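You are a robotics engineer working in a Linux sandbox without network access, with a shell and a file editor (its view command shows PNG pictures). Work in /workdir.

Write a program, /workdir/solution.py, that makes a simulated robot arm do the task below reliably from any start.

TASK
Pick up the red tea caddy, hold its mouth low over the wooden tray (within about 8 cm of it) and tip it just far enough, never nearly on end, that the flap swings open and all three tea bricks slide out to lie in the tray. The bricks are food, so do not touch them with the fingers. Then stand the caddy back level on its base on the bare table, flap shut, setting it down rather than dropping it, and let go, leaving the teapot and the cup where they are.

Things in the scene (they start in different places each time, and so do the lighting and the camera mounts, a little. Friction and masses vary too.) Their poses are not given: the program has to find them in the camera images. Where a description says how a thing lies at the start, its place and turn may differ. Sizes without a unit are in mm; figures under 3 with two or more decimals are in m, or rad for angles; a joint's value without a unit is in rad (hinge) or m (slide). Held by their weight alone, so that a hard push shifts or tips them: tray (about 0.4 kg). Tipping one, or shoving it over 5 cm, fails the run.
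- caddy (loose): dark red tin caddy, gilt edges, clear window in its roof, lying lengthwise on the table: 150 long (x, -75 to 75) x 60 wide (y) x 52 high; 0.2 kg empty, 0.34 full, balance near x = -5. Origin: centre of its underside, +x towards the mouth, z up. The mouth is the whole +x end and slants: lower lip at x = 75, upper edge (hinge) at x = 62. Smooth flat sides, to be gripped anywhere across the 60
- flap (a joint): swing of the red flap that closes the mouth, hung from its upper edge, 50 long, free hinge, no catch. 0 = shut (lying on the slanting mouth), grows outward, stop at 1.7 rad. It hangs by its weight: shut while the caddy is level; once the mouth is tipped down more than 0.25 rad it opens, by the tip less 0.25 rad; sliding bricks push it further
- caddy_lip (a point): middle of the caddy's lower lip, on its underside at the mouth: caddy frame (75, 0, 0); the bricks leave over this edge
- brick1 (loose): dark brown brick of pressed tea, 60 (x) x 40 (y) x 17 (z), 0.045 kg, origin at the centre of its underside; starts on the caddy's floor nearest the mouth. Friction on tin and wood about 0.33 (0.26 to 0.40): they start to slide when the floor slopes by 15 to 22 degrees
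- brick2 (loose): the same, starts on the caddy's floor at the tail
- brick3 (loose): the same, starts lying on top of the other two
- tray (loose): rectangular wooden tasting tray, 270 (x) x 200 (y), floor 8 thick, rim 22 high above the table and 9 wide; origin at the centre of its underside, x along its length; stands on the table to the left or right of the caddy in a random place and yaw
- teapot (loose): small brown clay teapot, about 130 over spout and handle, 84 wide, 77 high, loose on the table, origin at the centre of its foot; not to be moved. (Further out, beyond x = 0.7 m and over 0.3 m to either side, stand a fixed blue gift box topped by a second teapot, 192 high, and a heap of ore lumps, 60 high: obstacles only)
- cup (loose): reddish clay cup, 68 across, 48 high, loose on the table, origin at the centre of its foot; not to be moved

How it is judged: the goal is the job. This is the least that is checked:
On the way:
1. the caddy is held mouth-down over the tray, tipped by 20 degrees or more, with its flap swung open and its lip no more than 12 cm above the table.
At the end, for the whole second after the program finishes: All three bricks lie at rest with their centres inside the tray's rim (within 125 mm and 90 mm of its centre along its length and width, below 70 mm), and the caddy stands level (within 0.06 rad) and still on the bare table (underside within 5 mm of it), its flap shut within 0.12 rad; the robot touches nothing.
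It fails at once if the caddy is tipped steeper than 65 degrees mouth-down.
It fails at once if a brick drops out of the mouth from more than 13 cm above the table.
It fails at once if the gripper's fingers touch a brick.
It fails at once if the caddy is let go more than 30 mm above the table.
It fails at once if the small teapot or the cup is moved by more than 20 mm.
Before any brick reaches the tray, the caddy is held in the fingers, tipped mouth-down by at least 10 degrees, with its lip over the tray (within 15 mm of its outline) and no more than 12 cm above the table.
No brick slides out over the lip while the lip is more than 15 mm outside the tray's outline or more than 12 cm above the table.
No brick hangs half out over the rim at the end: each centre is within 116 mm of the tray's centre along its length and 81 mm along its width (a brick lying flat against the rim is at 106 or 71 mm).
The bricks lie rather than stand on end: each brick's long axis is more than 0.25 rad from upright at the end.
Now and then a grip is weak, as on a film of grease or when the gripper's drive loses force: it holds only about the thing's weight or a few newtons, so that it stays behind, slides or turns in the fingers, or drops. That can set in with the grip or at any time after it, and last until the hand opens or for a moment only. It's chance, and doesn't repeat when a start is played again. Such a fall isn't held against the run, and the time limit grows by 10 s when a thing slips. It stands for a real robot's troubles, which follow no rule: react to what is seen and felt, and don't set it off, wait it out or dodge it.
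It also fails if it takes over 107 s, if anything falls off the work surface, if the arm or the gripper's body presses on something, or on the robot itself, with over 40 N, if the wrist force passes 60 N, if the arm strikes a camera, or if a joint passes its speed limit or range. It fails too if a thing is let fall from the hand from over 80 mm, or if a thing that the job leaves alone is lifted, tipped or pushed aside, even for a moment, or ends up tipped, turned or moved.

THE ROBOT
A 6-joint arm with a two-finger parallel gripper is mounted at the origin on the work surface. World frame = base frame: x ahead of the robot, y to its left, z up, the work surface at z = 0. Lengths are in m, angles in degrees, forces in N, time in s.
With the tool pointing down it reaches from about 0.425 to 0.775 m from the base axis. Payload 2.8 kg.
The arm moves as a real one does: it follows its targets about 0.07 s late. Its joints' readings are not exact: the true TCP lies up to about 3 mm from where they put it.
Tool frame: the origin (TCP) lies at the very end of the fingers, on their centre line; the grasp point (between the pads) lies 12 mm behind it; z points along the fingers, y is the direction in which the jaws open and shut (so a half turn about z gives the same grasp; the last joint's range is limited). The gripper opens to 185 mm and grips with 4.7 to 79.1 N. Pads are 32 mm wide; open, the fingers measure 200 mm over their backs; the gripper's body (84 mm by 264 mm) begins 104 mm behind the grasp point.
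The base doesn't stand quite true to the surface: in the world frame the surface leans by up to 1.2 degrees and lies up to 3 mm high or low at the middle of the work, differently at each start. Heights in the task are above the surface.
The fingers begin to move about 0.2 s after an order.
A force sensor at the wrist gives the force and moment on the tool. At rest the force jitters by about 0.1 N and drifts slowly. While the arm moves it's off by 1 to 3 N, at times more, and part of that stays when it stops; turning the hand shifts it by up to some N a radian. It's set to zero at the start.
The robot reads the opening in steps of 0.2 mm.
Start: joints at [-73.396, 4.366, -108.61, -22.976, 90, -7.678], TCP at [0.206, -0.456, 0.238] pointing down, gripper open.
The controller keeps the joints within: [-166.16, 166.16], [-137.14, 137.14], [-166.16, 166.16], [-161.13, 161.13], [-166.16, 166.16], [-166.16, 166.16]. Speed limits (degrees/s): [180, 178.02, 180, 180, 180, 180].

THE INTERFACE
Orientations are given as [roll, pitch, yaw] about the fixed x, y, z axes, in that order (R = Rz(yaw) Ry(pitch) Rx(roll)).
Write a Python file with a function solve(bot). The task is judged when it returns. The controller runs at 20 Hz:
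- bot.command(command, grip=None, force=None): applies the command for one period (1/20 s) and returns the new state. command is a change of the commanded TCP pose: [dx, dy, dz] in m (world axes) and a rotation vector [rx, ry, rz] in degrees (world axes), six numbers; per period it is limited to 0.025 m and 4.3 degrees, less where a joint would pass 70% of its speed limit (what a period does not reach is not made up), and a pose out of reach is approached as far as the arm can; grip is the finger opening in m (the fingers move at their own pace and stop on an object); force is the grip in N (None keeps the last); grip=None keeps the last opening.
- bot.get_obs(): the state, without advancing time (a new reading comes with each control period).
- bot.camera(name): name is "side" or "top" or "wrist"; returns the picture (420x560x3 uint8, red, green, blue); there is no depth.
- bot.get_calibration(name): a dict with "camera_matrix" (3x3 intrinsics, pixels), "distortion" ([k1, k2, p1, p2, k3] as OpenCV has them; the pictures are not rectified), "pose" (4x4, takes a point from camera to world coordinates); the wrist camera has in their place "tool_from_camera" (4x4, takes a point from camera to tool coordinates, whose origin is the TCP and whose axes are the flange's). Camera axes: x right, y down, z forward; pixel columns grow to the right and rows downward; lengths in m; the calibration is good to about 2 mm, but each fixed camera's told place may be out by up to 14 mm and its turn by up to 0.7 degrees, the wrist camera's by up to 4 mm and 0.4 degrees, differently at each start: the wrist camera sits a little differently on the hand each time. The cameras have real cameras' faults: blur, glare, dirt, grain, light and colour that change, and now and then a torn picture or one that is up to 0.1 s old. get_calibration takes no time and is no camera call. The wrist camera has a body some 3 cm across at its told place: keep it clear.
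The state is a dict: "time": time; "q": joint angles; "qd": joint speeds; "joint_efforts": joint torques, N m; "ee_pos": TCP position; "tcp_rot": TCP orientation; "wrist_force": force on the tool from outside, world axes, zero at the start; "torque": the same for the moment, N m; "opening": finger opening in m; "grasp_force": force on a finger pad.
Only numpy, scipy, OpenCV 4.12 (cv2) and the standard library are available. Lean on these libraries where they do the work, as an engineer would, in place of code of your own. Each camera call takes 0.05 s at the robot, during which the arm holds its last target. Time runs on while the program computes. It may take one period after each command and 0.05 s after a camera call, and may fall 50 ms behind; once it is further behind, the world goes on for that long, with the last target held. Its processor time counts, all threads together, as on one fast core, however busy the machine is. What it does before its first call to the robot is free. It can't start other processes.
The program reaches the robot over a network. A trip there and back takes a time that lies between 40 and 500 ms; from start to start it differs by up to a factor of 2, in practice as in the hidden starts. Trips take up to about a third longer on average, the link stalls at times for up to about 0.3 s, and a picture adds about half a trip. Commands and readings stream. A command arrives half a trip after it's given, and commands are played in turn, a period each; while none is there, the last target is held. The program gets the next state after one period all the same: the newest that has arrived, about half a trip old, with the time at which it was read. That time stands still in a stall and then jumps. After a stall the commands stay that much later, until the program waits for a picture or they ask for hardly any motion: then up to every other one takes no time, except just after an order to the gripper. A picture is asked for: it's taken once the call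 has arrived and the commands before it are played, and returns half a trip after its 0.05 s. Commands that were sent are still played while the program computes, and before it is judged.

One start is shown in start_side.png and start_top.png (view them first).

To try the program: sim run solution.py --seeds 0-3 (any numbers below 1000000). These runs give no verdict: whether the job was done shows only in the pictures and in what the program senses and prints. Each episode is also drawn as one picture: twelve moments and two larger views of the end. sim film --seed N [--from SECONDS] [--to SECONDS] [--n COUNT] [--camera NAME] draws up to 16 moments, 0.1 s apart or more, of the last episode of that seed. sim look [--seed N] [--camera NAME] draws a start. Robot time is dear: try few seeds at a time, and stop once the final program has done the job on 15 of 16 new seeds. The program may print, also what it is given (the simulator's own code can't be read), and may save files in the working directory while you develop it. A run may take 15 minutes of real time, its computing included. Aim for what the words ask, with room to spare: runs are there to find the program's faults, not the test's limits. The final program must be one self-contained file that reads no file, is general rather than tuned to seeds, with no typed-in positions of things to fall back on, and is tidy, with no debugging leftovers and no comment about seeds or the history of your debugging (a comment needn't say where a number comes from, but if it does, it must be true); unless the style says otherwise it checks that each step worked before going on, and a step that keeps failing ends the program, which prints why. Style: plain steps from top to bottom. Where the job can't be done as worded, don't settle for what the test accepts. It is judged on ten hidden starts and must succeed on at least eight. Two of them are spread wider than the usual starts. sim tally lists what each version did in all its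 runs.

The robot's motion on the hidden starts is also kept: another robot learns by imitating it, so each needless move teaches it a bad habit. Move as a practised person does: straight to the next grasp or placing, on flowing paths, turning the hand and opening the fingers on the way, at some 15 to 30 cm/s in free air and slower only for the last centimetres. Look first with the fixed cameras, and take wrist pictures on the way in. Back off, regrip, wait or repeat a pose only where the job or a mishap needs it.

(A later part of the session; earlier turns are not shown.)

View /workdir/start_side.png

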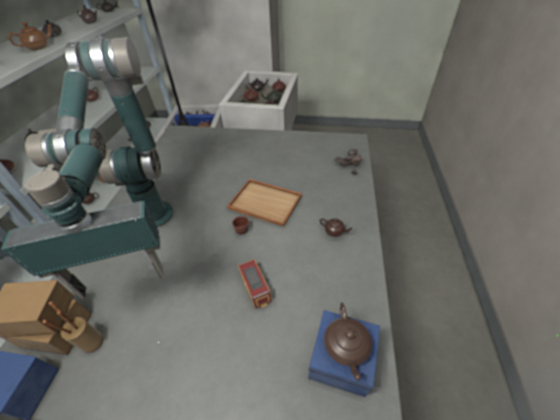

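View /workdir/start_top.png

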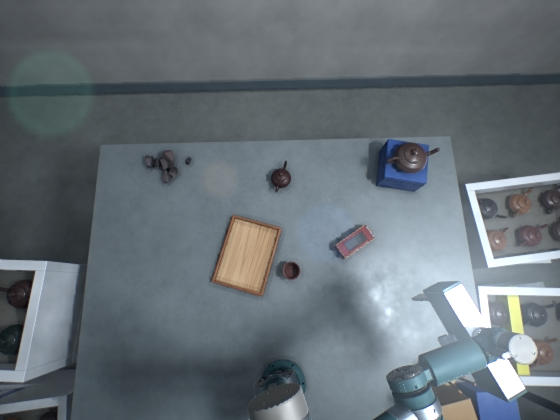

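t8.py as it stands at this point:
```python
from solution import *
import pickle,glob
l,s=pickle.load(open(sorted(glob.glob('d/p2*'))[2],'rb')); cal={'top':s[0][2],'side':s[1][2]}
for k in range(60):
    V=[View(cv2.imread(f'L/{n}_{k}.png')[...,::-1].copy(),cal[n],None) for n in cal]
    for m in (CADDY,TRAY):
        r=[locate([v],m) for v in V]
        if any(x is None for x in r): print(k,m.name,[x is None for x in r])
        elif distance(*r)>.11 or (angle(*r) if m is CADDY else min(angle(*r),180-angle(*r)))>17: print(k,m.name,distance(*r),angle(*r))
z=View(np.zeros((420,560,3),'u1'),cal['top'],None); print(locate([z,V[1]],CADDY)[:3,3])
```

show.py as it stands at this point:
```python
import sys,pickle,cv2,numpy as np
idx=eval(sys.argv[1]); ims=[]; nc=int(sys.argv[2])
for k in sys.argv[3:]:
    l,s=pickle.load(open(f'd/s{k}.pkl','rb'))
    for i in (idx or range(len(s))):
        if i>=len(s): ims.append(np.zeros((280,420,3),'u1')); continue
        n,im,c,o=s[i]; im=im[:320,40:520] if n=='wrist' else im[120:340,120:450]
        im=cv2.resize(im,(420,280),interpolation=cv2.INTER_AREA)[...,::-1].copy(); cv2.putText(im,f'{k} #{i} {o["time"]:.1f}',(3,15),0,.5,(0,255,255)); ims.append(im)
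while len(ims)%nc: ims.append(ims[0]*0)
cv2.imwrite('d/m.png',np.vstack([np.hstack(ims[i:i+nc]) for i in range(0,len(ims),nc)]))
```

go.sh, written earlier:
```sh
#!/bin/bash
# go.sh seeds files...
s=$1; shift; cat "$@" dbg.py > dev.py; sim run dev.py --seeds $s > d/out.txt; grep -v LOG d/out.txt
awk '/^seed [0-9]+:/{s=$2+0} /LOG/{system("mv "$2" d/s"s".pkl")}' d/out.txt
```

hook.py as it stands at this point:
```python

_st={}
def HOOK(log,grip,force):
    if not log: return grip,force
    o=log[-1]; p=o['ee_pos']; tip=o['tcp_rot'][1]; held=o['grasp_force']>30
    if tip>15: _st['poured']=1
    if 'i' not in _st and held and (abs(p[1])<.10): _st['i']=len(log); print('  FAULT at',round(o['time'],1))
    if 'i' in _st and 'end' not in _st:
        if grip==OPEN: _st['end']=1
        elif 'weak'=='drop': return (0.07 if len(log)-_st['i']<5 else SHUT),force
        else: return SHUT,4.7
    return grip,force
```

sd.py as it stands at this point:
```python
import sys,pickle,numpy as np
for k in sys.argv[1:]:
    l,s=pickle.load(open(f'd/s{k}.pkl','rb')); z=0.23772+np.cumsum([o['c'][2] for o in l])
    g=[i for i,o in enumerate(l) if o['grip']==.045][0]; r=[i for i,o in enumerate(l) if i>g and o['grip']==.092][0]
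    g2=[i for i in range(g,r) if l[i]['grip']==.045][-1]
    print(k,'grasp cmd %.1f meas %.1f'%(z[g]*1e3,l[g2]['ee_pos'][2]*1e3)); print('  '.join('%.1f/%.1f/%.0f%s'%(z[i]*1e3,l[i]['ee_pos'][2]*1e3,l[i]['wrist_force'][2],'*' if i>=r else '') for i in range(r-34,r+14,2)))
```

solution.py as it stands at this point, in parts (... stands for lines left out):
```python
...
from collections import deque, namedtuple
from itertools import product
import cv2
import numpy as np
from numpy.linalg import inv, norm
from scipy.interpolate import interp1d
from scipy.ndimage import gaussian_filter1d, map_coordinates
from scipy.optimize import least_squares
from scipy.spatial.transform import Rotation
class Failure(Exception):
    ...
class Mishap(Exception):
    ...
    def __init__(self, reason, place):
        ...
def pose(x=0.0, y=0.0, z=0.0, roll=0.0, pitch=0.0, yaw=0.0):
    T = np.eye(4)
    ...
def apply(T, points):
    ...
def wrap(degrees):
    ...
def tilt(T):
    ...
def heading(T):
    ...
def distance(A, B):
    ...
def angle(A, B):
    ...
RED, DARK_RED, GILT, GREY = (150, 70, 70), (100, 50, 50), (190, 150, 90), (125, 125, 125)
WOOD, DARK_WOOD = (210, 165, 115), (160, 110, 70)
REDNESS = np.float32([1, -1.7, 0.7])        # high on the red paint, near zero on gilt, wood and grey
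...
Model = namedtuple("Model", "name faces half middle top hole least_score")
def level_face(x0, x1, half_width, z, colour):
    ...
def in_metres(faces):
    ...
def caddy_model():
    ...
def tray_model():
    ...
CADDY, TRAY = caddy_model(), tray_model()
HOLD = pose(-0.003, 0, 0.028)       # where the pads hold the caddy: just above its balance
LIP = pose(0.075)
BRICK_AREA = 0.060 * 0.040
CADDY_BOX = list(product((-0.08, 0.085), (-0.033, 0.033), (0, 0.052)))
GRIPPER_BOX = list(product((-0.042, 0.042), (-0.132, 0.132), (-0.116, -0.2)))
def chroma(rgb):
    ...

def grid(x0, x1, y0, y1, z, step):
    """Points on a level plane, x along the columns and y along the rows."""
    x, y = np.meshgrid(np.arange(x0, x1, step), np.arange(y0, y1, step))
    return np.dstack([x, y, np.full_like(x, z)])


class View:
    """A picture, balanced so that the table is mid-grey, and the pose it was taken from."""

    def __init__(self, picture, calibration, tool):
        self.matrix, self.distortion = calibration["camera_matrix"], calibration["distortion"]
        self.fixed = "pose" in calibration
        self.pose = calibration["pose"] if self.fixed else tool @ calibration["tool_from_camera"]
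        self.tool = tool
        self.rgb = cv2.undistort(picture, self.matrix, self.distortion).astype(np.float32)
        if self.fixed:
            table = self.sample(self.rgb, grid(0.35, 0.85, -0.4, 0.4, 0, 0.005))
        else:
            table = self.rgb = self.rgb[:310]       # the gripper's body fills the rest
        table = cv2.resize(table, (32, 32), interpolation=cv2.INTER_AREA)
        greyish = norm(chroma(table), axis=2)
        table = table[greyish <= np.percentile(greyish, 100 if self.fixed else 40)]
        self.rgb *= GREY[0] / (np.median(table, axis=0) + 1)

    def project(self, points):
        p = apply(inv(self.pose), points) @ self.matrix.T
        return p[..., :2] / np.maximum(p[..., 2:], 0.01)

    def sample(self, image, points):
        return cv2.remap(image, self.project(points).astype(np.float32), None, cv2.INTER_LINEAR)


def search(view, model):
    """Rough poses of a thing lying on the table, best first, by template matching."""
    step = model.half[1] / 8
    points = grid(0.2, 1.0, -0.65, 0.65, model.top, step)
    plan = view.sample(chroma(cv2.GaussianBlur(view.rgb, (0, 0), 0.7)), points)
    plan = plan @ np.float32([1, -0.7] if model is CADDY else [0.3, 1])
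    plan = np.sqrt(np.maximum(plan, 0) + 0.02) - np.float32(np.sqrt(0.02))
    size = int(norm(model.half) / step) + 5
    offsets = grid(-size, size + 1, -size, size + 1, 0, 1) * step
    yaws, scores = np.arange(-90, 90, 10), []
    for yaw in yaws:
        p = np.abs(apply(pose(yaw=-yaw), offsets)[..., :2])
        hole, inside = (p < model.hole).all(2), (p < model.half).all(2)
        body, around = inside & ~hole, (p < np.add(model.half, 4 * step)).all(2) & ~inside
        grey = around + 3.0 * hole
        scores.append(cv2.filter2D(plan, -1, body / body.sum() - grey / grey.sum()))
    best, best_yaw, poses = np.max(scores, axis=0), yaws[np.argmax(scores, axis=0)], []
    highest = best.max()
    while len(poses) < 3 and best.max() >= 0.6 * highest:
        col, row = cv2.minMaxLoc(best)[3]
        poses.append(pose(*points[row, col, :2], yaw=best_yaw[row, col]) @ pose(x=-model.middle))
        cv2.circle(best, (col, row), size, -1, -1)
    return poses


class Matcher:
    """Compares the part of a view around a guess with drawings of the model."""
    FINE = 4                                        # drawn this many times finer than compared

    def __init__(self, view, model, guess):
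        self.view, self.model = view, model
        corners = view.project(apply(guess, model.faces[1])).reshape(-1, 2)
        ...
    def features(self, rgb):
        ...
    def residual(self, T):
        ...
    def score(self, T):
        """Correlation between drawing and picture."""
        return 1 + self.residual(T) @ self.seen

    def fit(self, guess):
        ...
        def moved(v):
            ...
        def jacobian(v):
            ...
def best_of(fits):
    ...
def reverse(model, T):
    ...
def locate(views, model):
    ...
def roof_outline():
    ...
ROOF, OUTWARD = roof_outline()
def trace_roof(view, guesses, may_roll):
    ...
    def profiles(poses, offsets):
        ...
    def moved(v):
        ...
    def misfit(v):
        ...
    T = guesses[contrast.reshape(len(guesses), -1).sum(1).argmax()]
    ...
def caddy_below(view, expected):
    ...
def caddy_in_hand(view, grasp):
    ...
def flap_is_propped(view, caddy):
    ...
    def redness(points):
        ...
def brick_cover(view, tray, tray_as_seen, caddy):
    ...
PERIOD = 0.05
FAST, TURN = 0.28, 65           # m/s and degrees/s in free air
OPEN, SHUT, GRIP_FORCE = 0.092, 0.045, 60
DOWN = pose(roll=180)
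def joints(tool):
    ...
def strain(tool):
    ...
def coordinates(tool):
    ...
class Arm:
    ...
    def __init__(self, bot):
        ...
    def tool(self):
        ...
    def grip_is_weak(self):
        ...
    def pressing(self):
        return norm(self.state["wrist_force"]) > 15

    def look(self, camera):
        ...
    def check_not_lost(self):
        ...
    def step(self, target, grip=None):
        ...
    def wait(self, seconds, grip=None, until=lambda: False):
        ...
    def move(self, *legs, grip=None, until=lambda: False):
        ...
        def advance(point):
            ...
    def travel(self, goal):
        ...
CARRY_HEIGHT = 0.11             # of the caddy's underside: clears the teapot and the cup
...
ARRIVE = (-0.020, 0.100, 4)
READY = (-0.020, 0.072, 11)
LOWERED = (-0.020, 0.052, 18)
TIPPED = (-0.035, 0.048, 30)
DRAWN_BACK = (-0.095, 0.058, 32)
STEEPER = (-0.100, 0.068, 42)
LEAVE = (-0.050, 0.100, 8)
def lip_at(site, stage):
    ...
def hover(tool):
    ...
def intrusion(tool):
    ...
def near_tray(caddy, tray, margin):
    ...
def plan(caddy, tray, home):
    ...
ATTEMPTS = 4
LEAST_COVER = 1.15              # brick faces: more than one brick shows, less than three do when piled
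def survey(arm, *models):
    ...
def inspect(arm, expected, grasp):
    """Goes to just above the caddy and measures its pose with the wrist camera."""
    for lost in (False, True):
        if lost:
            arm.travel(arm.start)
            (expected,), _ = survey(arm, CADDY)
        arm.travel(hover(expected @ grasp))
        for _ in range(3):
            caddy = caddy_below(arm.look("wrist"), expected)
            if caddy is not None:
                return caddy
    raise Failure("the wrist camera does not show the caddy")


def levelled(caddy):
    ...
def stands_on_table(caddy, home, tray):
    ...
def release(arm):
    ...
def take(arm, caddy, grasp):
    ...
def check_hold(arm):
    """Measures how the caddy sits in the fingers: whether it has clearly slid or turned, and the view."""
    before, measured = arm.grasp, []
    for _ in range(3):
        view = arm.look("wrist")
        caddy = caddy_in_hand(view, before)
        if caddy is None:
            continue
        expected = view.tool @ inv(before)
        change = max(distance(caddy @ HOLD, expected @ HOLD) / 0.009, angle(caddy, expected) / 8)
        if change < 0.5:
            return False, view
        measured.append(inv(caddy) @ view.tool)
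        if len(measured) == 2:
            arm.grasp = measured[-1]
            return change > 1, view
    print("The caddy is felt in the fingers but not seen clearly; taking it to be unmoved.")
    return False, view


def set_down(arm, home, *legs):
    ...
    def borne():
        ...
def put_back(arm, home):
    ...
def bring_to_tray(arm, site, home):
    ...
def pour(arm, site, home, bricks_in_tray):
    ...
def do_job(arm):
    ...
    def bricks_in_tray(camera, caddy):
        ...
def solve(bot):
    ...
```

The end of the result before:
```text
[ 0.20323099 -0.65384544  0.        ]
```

```bash
cd /workdir; python3 - <<'E'
s=open('solution.py').read()
def rep(a,b):
    global s
    assert s.count(a)==1,a
    s=s.replace(a,b)
rep("return 1 + self.residual(T) @ self.seen","return (self.residual(T) + self.seen) @ self.seen")
a=s.index("def search"); b=s.index("class Matcher")
s=s[:a]+s[a:b].replace("plan","tint").replace("best.max() >= 0.6 * highest","best.max() >= highest - 0.4 * abs(highest)")+s[b:]
rep('''        self.fixed = "pose" in calibration
        self.pose = calibration["pose"] if self.fixed else tool @ calibration["tool_from_camera"]
''','')
a=s.index("        if self.fixed:"); b=s.index("        self.rgb *=")
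s=s[:a]+'''        if "pose" in calibration:
            self.pose = calibration["pose"]
            table = thumbnail(self.sample(self.rgb, grid(0.35, 0.85, -0.4, 0.4, 0, 0.005))).reshape(-1, 3)
        else:
            self.pose = tool @ calibration["tool_from_camera"]
            self.rgb = self.rgb[:310]               # the gripper's body fills the rest
            small = thumbnail(self.rgb)
            colourful = norm(chroma(small), axis=2)
            table = small[colourful <= np.percentile(colourful, 40)]
'''+s[b:]
rep("class View:",'''def thumbnail(rgb):
    return cv2.resize(rgb, (32, 32), interpolation=cv2.INTER_AREA)


class View:''')
rep('''        arm.travel(hover(expected @ grasp))
        for _ in range(3):
''','''        for aside in (0, 0.025, -0.025):            # another viewpoint, should glare or dirt hide it
            arm.travel(hover(expected @ grasp) @ pose(y=aside, z=-abs(aside)))
''')
rep('"wrist_force"]) > 15','"wrist_force"]) > 20')
open('solution.py','w').write(s)
E
OMP_NUM_THREADS=1 python3 t8.py; python3 -m pyflakes solution.py 2>&1 | head
sed -i "s/elif 'weak'=='drop'/elif True/" hook.py; ./go.sh 14 solution.py trace.py hook.py
echo "LOWERED=(0.05,0.03,18);TIPPED=(0.05,0.022,30);DRAWN_BACK=(0.03,0.022,32)" > jam.py; ./go.sh 20 solution.py trace.py jam.py; python3 show.py '[4,5,-2,-1]' 4 14 20
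```

View /workdir/d/m.png

```text
[ 0.51143847 -0.36163088  0.        ]
seed 14: ran (19.17 s, 0.68 s of it while the program computed)
  peaks (forces smoothed over 0.04 s; joint_speed as a share of its limit): {'wrist_N': 6.0, 'joint_speed': 0.4}
  printed:
      plan (12, ([549.0, 262.5, 0.0], [0.0, 0.0, 9.5]))
      caddy_below ([513.9, -165.2, 0.3], [-2.5, -1.1, 58.5])
      FAULT at 7.5
    At 8.8 s the caddy slipped out of the fingers.
      plan (4, ([549.0, 262.5, 0.0], [0.0, 0.0, 9.5]))
      caddy_below ([474.8, 98.9, -0.1], [-0.7, -1.8, 20.6])
      plan (4, ([549.0, 262.5, 0.0], [0.0, 0.0, 9.5]))
      caddy_in_hand ([-0.7, -1.1, -1.2], [-0.0, 1.6, 0.0])
      caddy_in_hand ([-0.4, -1.1, -1.4], [-0.0, 1.2, 0.0])
      flap_is_propped False
    Traceback (most recent call last):
      File "/workdir/dev.py", line 776, in solve
        try: _solve(B())
             ~~~~~~^^^^^
      File "/workdir/dev.py", line 737, in solve
        do_job(Arm(bot))
        ~~~~~~^^^^^^^^^^
      File "/workdir/dev.py", line 708, in do_job
        in_tray = pour(arm, site, home, bricks_in_tray)
      File "/workdir/dev.py", line 678, in pour
        if bricks_in_tray("side", caddy):
           ~~~~~~~~~~~~~~^^^^^^^^^^^^^^^
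      File "/workdir/dev.py", line 692, in bricks_in_tray
        return brick_cover(arm.look(camera), tray_as_seen, inv(tray) @ caddy) > LEAST_COVER
               ~~~~~~~~~~~^^^^^^^^^^^^^^^^^^^^^^^^^^^^^^^^^^^^^^^^^^^^^^^^^^^
      File "/workdir/dev.py", line 745, in w
        r=g(*a,**k); print(' ',n,f(r,*a)); return r
    TypeError: brick_cover() missing 1 required positional argument: 'caddy'
    
seed 14 drawn, picture: /workdir/pics/film_27_14.png
1 run
seed 20: ran (16.32 s, 0.6 s of it while the program computed)
  peaks (forces smoothed over 0.04 s; joint_speed as a share of its limit): {'wrist_N': 5.76, 'joint_speed': 0.26}
  printed:
      plan (12, ([678.4, 174.2, 0.0], [0.0, 0.0, 20.0]))
      caddy_below ([604.5, -228.5, 5.9], [0.1, -1.3, -11.0])
      caddy_in_hand ([0.3, -0.2, -0.6], [0.0, -2.6, 0.0])
      caddy_in_hand ([-0.1, -0.2, -0.5], [-0.0, -1.8, 0.0])
      flap_is_propped True
      caddy_in_hand ([-0.1, -0.2, -0.6], [0.0, -2.3, -0.0])
      flap_is_propped False
    Traceback (most recent call last):
      File "/workdir/dev.py", line 765, in solve
        try: _solve(B())
             ~~~~~~^^^^^
      File "/workdir/dev.py", line 737, in solve
        do_job(Arm(bot))
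        ~~~~~~^^^^^^^^^^
      File "/workdir/dev.py", line 708, in do_job
        in_tray = pour(arm, site, home, bricks_in_tray)
      File "/workdir/dev.py", line 678, in pour
        if bricks_in_tray("side", caddy):
           ~~~~~~~~~~~~~~^^^^^^^^^^^^^^^
      File "/workdir/dev.py", line 692, in bricks_in_tray
        return brick_cover(arm.look(camera), tray_as_seen, inv(tray) @ caddy) > LEAST_COVER
               ~~~~~~~~~~~^^^^^^^^^^^^^^^^^^^^^^^^^^^^^^^^^^^^^^^^^^^^^^^^^^^
      File "/workdir/dev.py", line 745, in w
        r=g(*a,**k); print(' ',n,f(r,*a)); return r
    TypeError: brick_cover() missing 1 required positional argument: 'caddy'
    
seed 20 drawn, picture: /workdir/pics/film_28_20.png
1 run
```

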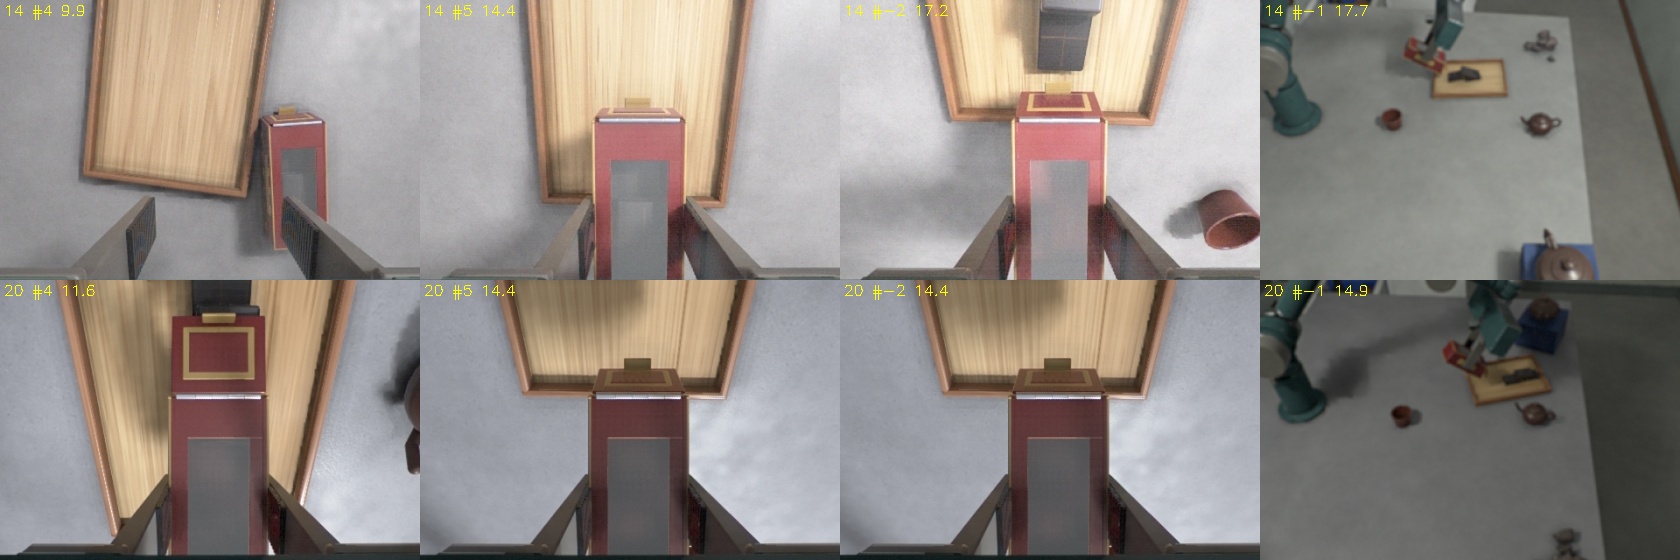

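```bash
cd /workdir; sed -i 's/brick_cover(arm.look(camera), tray_as_seen, inv(tray) @ caddy)/brick_cover(arm.look(camera), tray, tray_as_seen, caddy)/' solution.py; grep -n "brick_cover(" solution.py
cat > t9.py <<'E'
from solution import *
import pickle
for k in range(4,21):
    l,s=pickle.load(open(f'd/s{k}.pkl','rb')); V=[View(im,c,pose(*o['ee_pos'],*o['tcp_rot'])) for n,im,c,o in s]
    v=[V[j] for j in range(2,len(V)) if s[j][0]=='side'][0]
    G=HOLD@pose(pitch=-4 if k in(4,14,16) else -12)@DOWN@pose(z=.012); T=locate(V[:2],TRAY); Ts=Matcher(V[1],TRAY,T).fit(T)[1]
    print(k,round(brick_cover(v,T,Ts,v.tool@inv(G)),2),round(brick_cover(V[1],T,Ts,v.tool@inv(G)),2),end=' | ')
E
OMP_NUM_THREADS=1 python3 t9.py && echo && sim run solution.py --seeds 1000-1003 | tee d/fin.txt
cat > ends.py <<'E'
import sys,glob,cv2,numpy as np,os,subprocess
rows=[]
for k in sys.argv[1:]:
    im=cv2.imread(max(glob.glob(f'pics/film_*_{k}.png'),key=os.path.getmtime))[675:1125]
    st=cv2.resize(cv2.imread(subprocess.run(['sim','look','--seed',k,'--camera','top'],capture_output=True,text=True).stdout.split()[-1]),(600,450))
    c=lambda a:cv2.resize(a[140:350,160:450],(552,400),interpolation=cv2.INTER_CUBIC)
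    st=c(st); st=np.clip(st*(120/np.median(st)),0,255).astype('u1')
    r=np.hstack([st,c(im[:,600:]),im[:400,120:480]]); cv2.putText(r,k,(5,20),0,.7,(0,255,255),2); rows.append(r)
cv2.imwrite('d/m.png',np.vstack(rows))
E
python3 ends.py 1000 1001 1002 1003
```

View /workdir/d/m.png

```text
340:def brick_cover(view, tray, tray_as_seen, caddy):
692:        return brick_cover(arm.look(camera), tray, tray_as_seen, caddy) > LEAST_COVER
4 2.09 0.0 | 5 2.2 0.0 | 6 1.8 0.0 | 7 2.49 0.0 | 8 2.45 0.0 | 9 2.73 0.0 | 10 3.16 0.37 | 11 2.79 0.0 | 12 2.6 0.0 | 13 2.75 0.0 | 14 2.25 0.0 | 15 2.6 0.0 | 16 2.67 0.0 | 17 2.58 0.0 | 18 2.75 0.0 | 19 2.81 0.0 | 20 2.14 0.0 | 
seed 1000: ran (18.55 s, 0.6 s of it while the program computed)
  peaks (forces smoothed over 0.04 s; joint_speed as a share of its limit): {'wrist_N': 19.13, 'joint_speed': 0.5}
  printed:
    Done: the bricks are in the tray and the caddy stands on the table.
seed 1001: ran (20.0 s, 0.57 s of it while the program computed)
  peaks (forces smoothed over 0.04 s; joint_speed as a share of its limit): {'wrist_N': 10.02, 'joint_speed': 0.49}
  printed:
    Done: the bricks are in the tray and the caddy stands on the table.
seed 1002: ran (20.08 s, 0.7 s of it while the program computed)
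  peaks (forces smoothed over 0.04 s; joint_speed as a share of its limit): {'wrist_N': 8.22, 'joint_speed': 0.41}
  printed:
    Done: the bricks are in the tray and the caddy stands on the table.
seed 1003: ran (21.08 s, 0.68 s of it while the program computed)
  peaks (forces smoothed over 0.04 s; joint_speed as a share of its limit): {'wrist_N': 8.93, 'joint_speed': 0.36}
  printed:
    Done: the bricks are in the tray and the caddy stands on the table.
seed 1000 drawn, picture: /workdir/pics/film_32_1000.png
seed 1001 drawn, picture: /workdir/pics/film_32_1001.png
seed 1002 drawn, picture: /workdir/pics/film_32_1002.png
seed 1003 drawn, picture: /workdir/pics/film_32_1003.png
4 run
```

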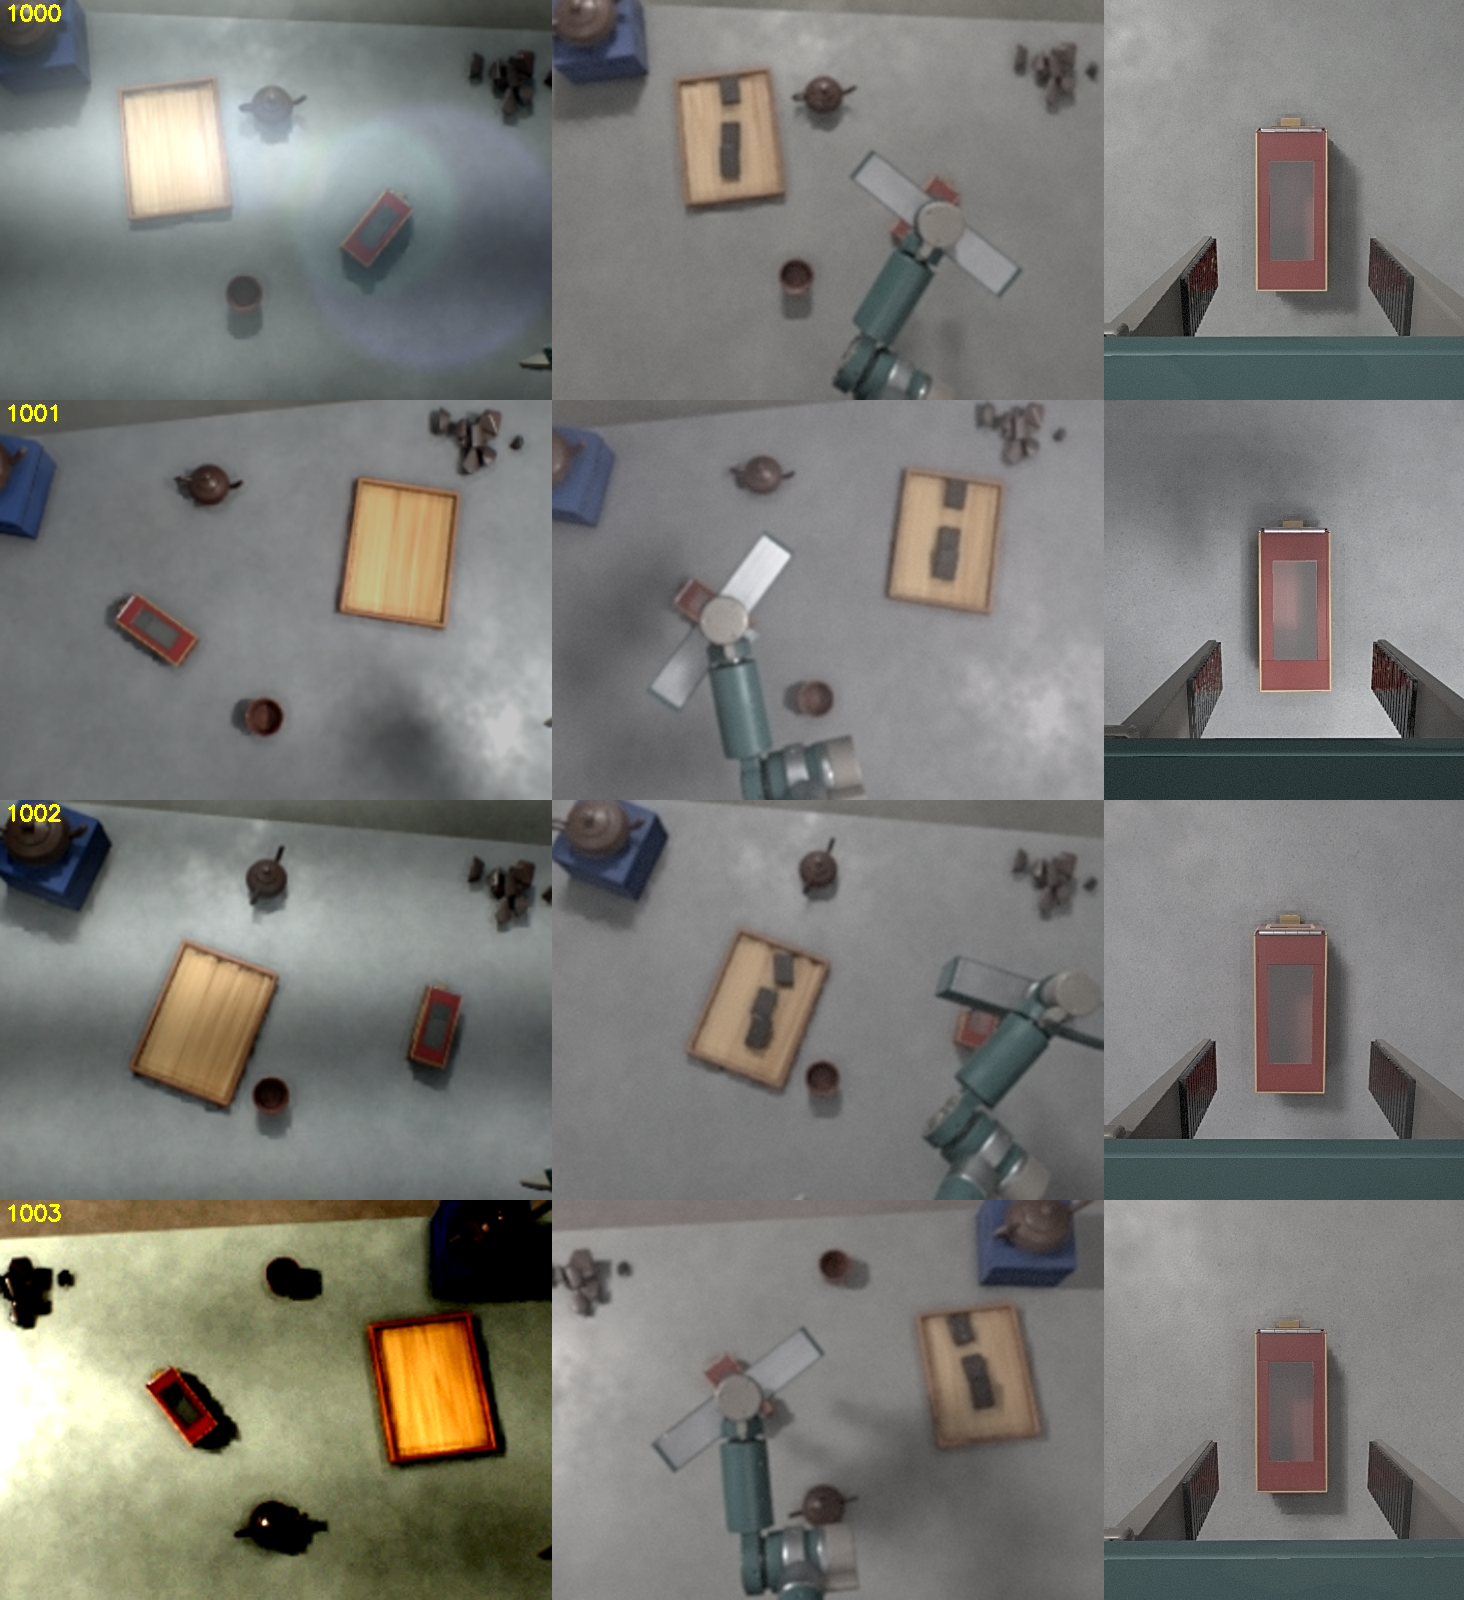

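```bash
cd /workdir; ./go.sh 1000 solution.py trace.py; python3 sd.py 1000; python3 -c "
import pickle,numpy as np
l,s=pickle.load(open('d/s1000.pkl','rb')); print([(round(o['time'],2),o['wrist_force'].round(0).tolist()) for o in l if np.linalg.norm(o['wrist_force'])>7],[round(x[3]['time'],1) for x in s])"
f=$(sim film --seed 10 --from 11.7 --to 13.2 --n 16 --camera side | sed 's/.*picture: //'); python3 -c "
import cv2,numpy as np
a=cv2.imread('$f'); t=[cv2.resize(a[r*225+135:r*225+185,c*300+115:c*300+185],(420,300),interpolation=cv2.INTER_CUBIC) for r in range(4) for c in range(4)]
cv2.imwrite('d/f.png',np.vstack([np.hstack(t[i:i+4]) for i in (0,4,8,12)]))"
```

View /workdir/d/f.png

```text
seed 1000: ran (18.96 s, 0.8 s of it while the program computed)
  peaks (forces smoothed over 0.04 s; joint_speed as a share of its limit): {'wrist_N': 15.1, 'joint_speed': 0.47}
  printed:
      plan (12, ([659.8, 174.1, 0.0], [0.0, 0.0, 10.2]))
      caddy_below ([521.0, -231.7, 3.4], [-0.6, -3.8, -37.5])
      caddy_in_hand ([-1.0, -0.3, -1.1], [-0.0, -2.5, 0.1])
      caddy_in_hand ([-0.3, -0.3, -0.9], [-0.1, -4.3, 0.2])
      caddy_in_hand ([-0.2, -0.3, -1.3], [-0.0, -4.7, 0.1])
      flap_is_propped False
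      brick_cover 2.28
      caddy_below ([522.0, -233.1, 2.8], [-1.0, -3.5, -38.0])
    Done: the bricks are in the tray and the caddy stands on the table.
seed 1000 drawn, picture: /workdir/pics/film_33_1000.png
1 run
1000 grasp cmd 19.6 meas 19.6
129.7/128.1/-2  129.9/128.4/-2  130.1/129.1/-2  130.3/131.4/-1  129.4/132.0/-2  122.8/129.7/-4  108.1/129.1/-2  88.9/129.2/-2  69.0/125.7/-0  50.2/116.0/-0  36.3/101.2/-2  29.0/79.8/-2  25.2/59.5/-3  21.9/40.9/-4  19.8/31.3/-3  19.1/27.1/-2  19.1/25.2/1  19.1/24.4/13*  19.1/24.2/15*  19.1/24.2/14*  19.1/24.2/14*  19.1/24.2/15*  19.1/23.0/-1*  20.9/21.8/-0*
[(15.41, [-2.0, 2.0, 8.0]), (15.47, [-3.0, 3.0, 13.0]), (15.52, [-3.0, 3.0, 15.0]), (15.57, [-3.0, 3.0, 15.0]), (15.62, [-3.0, 3.0, 14.0]), (15.65, [-3.0, 3.0, 14.0]), (15.72, [-3.0, 3.0, 15.0]), (15.76, [-3.0, 3.0, 14.0]), (15.82, [-3.0, 3.0, 15.0]), (15.86, [-3.0, 3.0, 15.0])] [0.3, 0.7, 3.4, 8.4, 11.3, 11.8, 12.3, 17.4]
```

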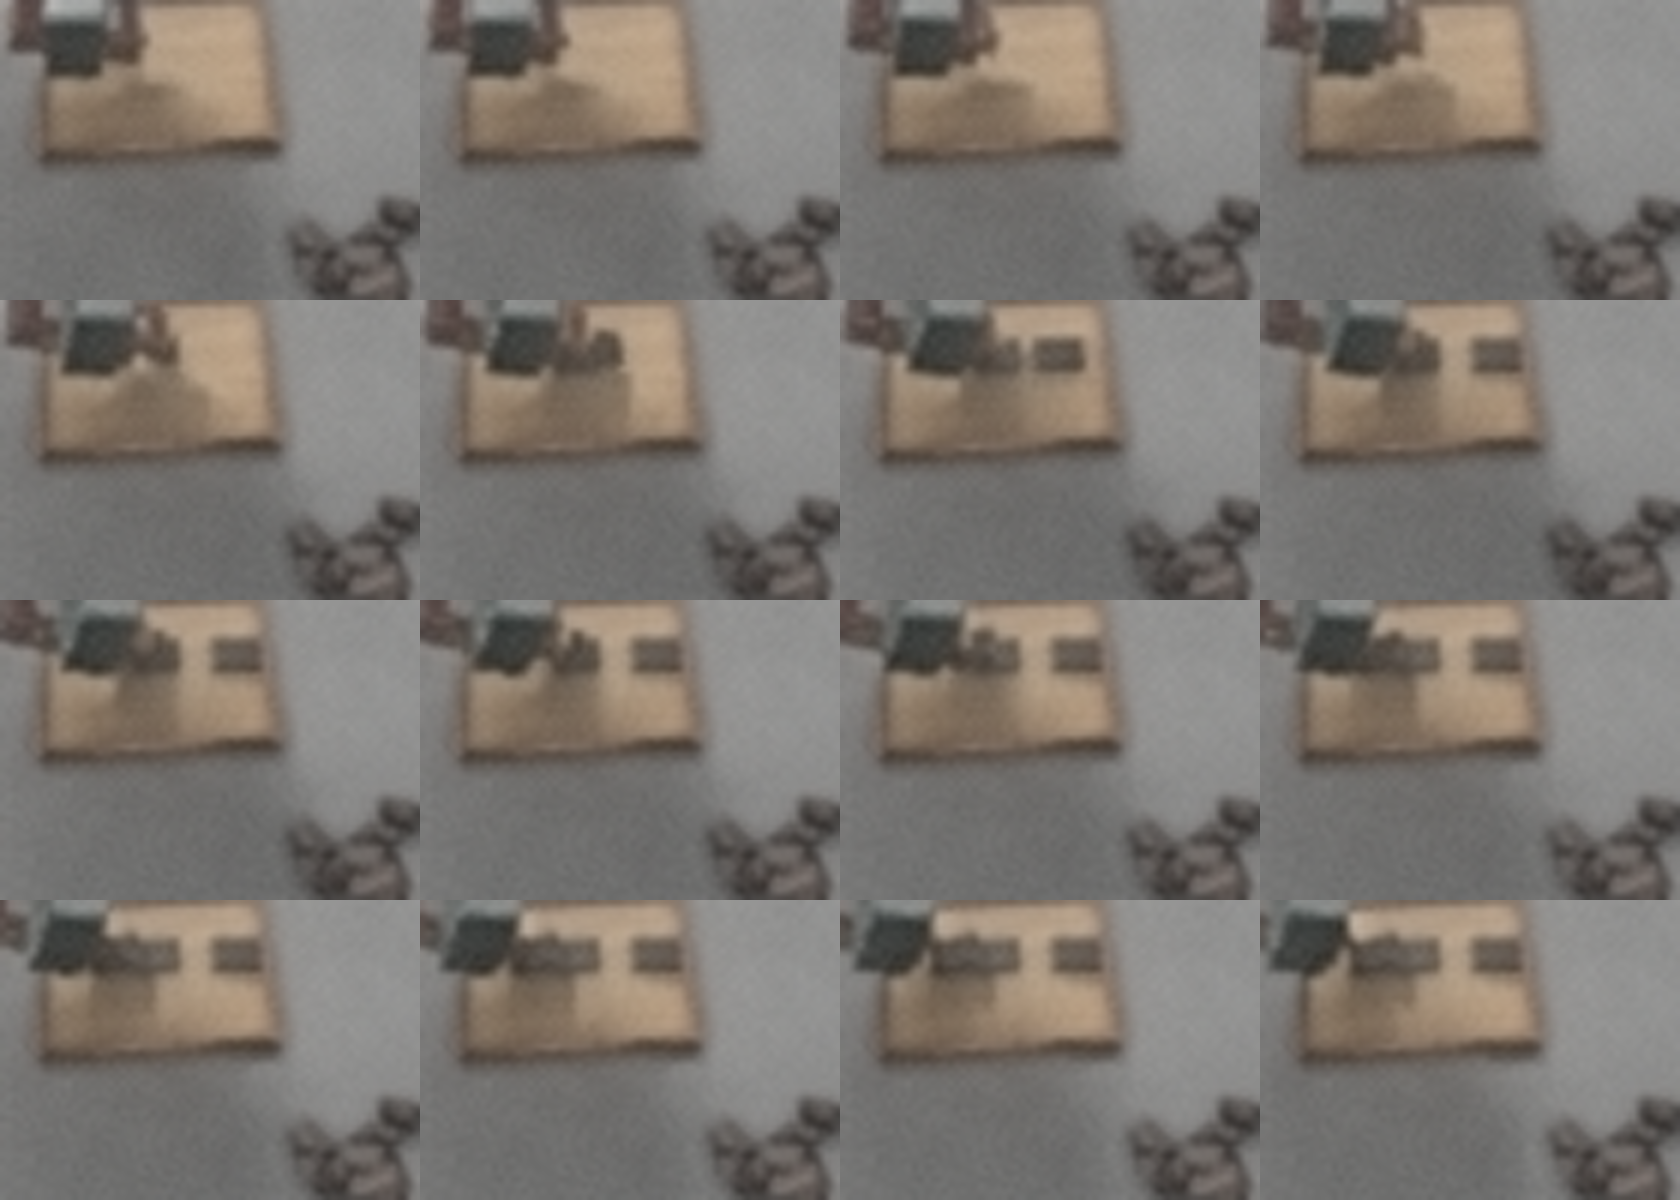

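```bash
cd /workdir; python3 - <<'E'
s=open('solution.py').read()
a=s.index("    before, measured = arm.grasp"); b=s.index('    print("The caddy is felt')
s=s[:a]+'''    seen_shifted = False
    for _ in range(3):
        view = arm.look("wrist")
        caddy, expected = caddy_in_hand(view, arm.grasp), view.tool @ inv(arm.grasp)
        if caddy is None:
            continue
        if distance(caddy @ HOLD, expected @ HOLD) < 0.007 and angle(caddy, expected) < 7:
            return False, view
        if seen_shifted:
            arm.grasp = inv(caddy) @ view.tool
            return True, view
        seen_shifted = True                         # a second picture has to confirm it
'''+s[b:]
open('solution.py','w').write(s)
E
md5sum solution.py; sim run solution.py --seeds 2000-2003 | grep -v drawn; python3 ends.py 2000 2001 2002 2003
```

View /workdir/d/m.png

```text
fd431d0eb6811bcc51239358ceaf3c9d  solution.py
seed 2000: ran (20.24 s, 0.7 s of it while the program computed)
  peaks (forces smoothed over 0.04 s; joint_speed as a share of its limit): {'wrist_N': 5.72, 'joint_speed': 0.43}
  printed:
    Done: the bricks are in the tray and the caddy stands on the table.
seed 2001: ran (22.33 s, 0.66 s of it while the program computed)
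  peaks (forces smoothed over 0.04 s; joint_speed as a share of its limit): {'wrist_N': 5.94, 'joint_speed': 0.48}
  printed:
    Done: the bricks are in the tray and the caddy stands on the table.
seed 2002: ran (20.3 s, 0.72 s of it while the program computed)
  peaks (forces smoothed over 0.04 s; joint_speed as a share of its limit): {'wrist_N': 9.37, 'joint_speed': 0.4}
  printed:
    Done: the bricks are in the tray and the caddy stands on the table.
seed 2003: ran (21.66 s, 0.68 s of it while the program computed)
  peaks (forces smoothed over 0.04 s; joint_speed as a share of its limit): {'wrist_N': 8.13, 'joint_speed': 0.47}
  printed:
    Done: the bricks are in the tray and the caddy stands on the table.
4 run
```

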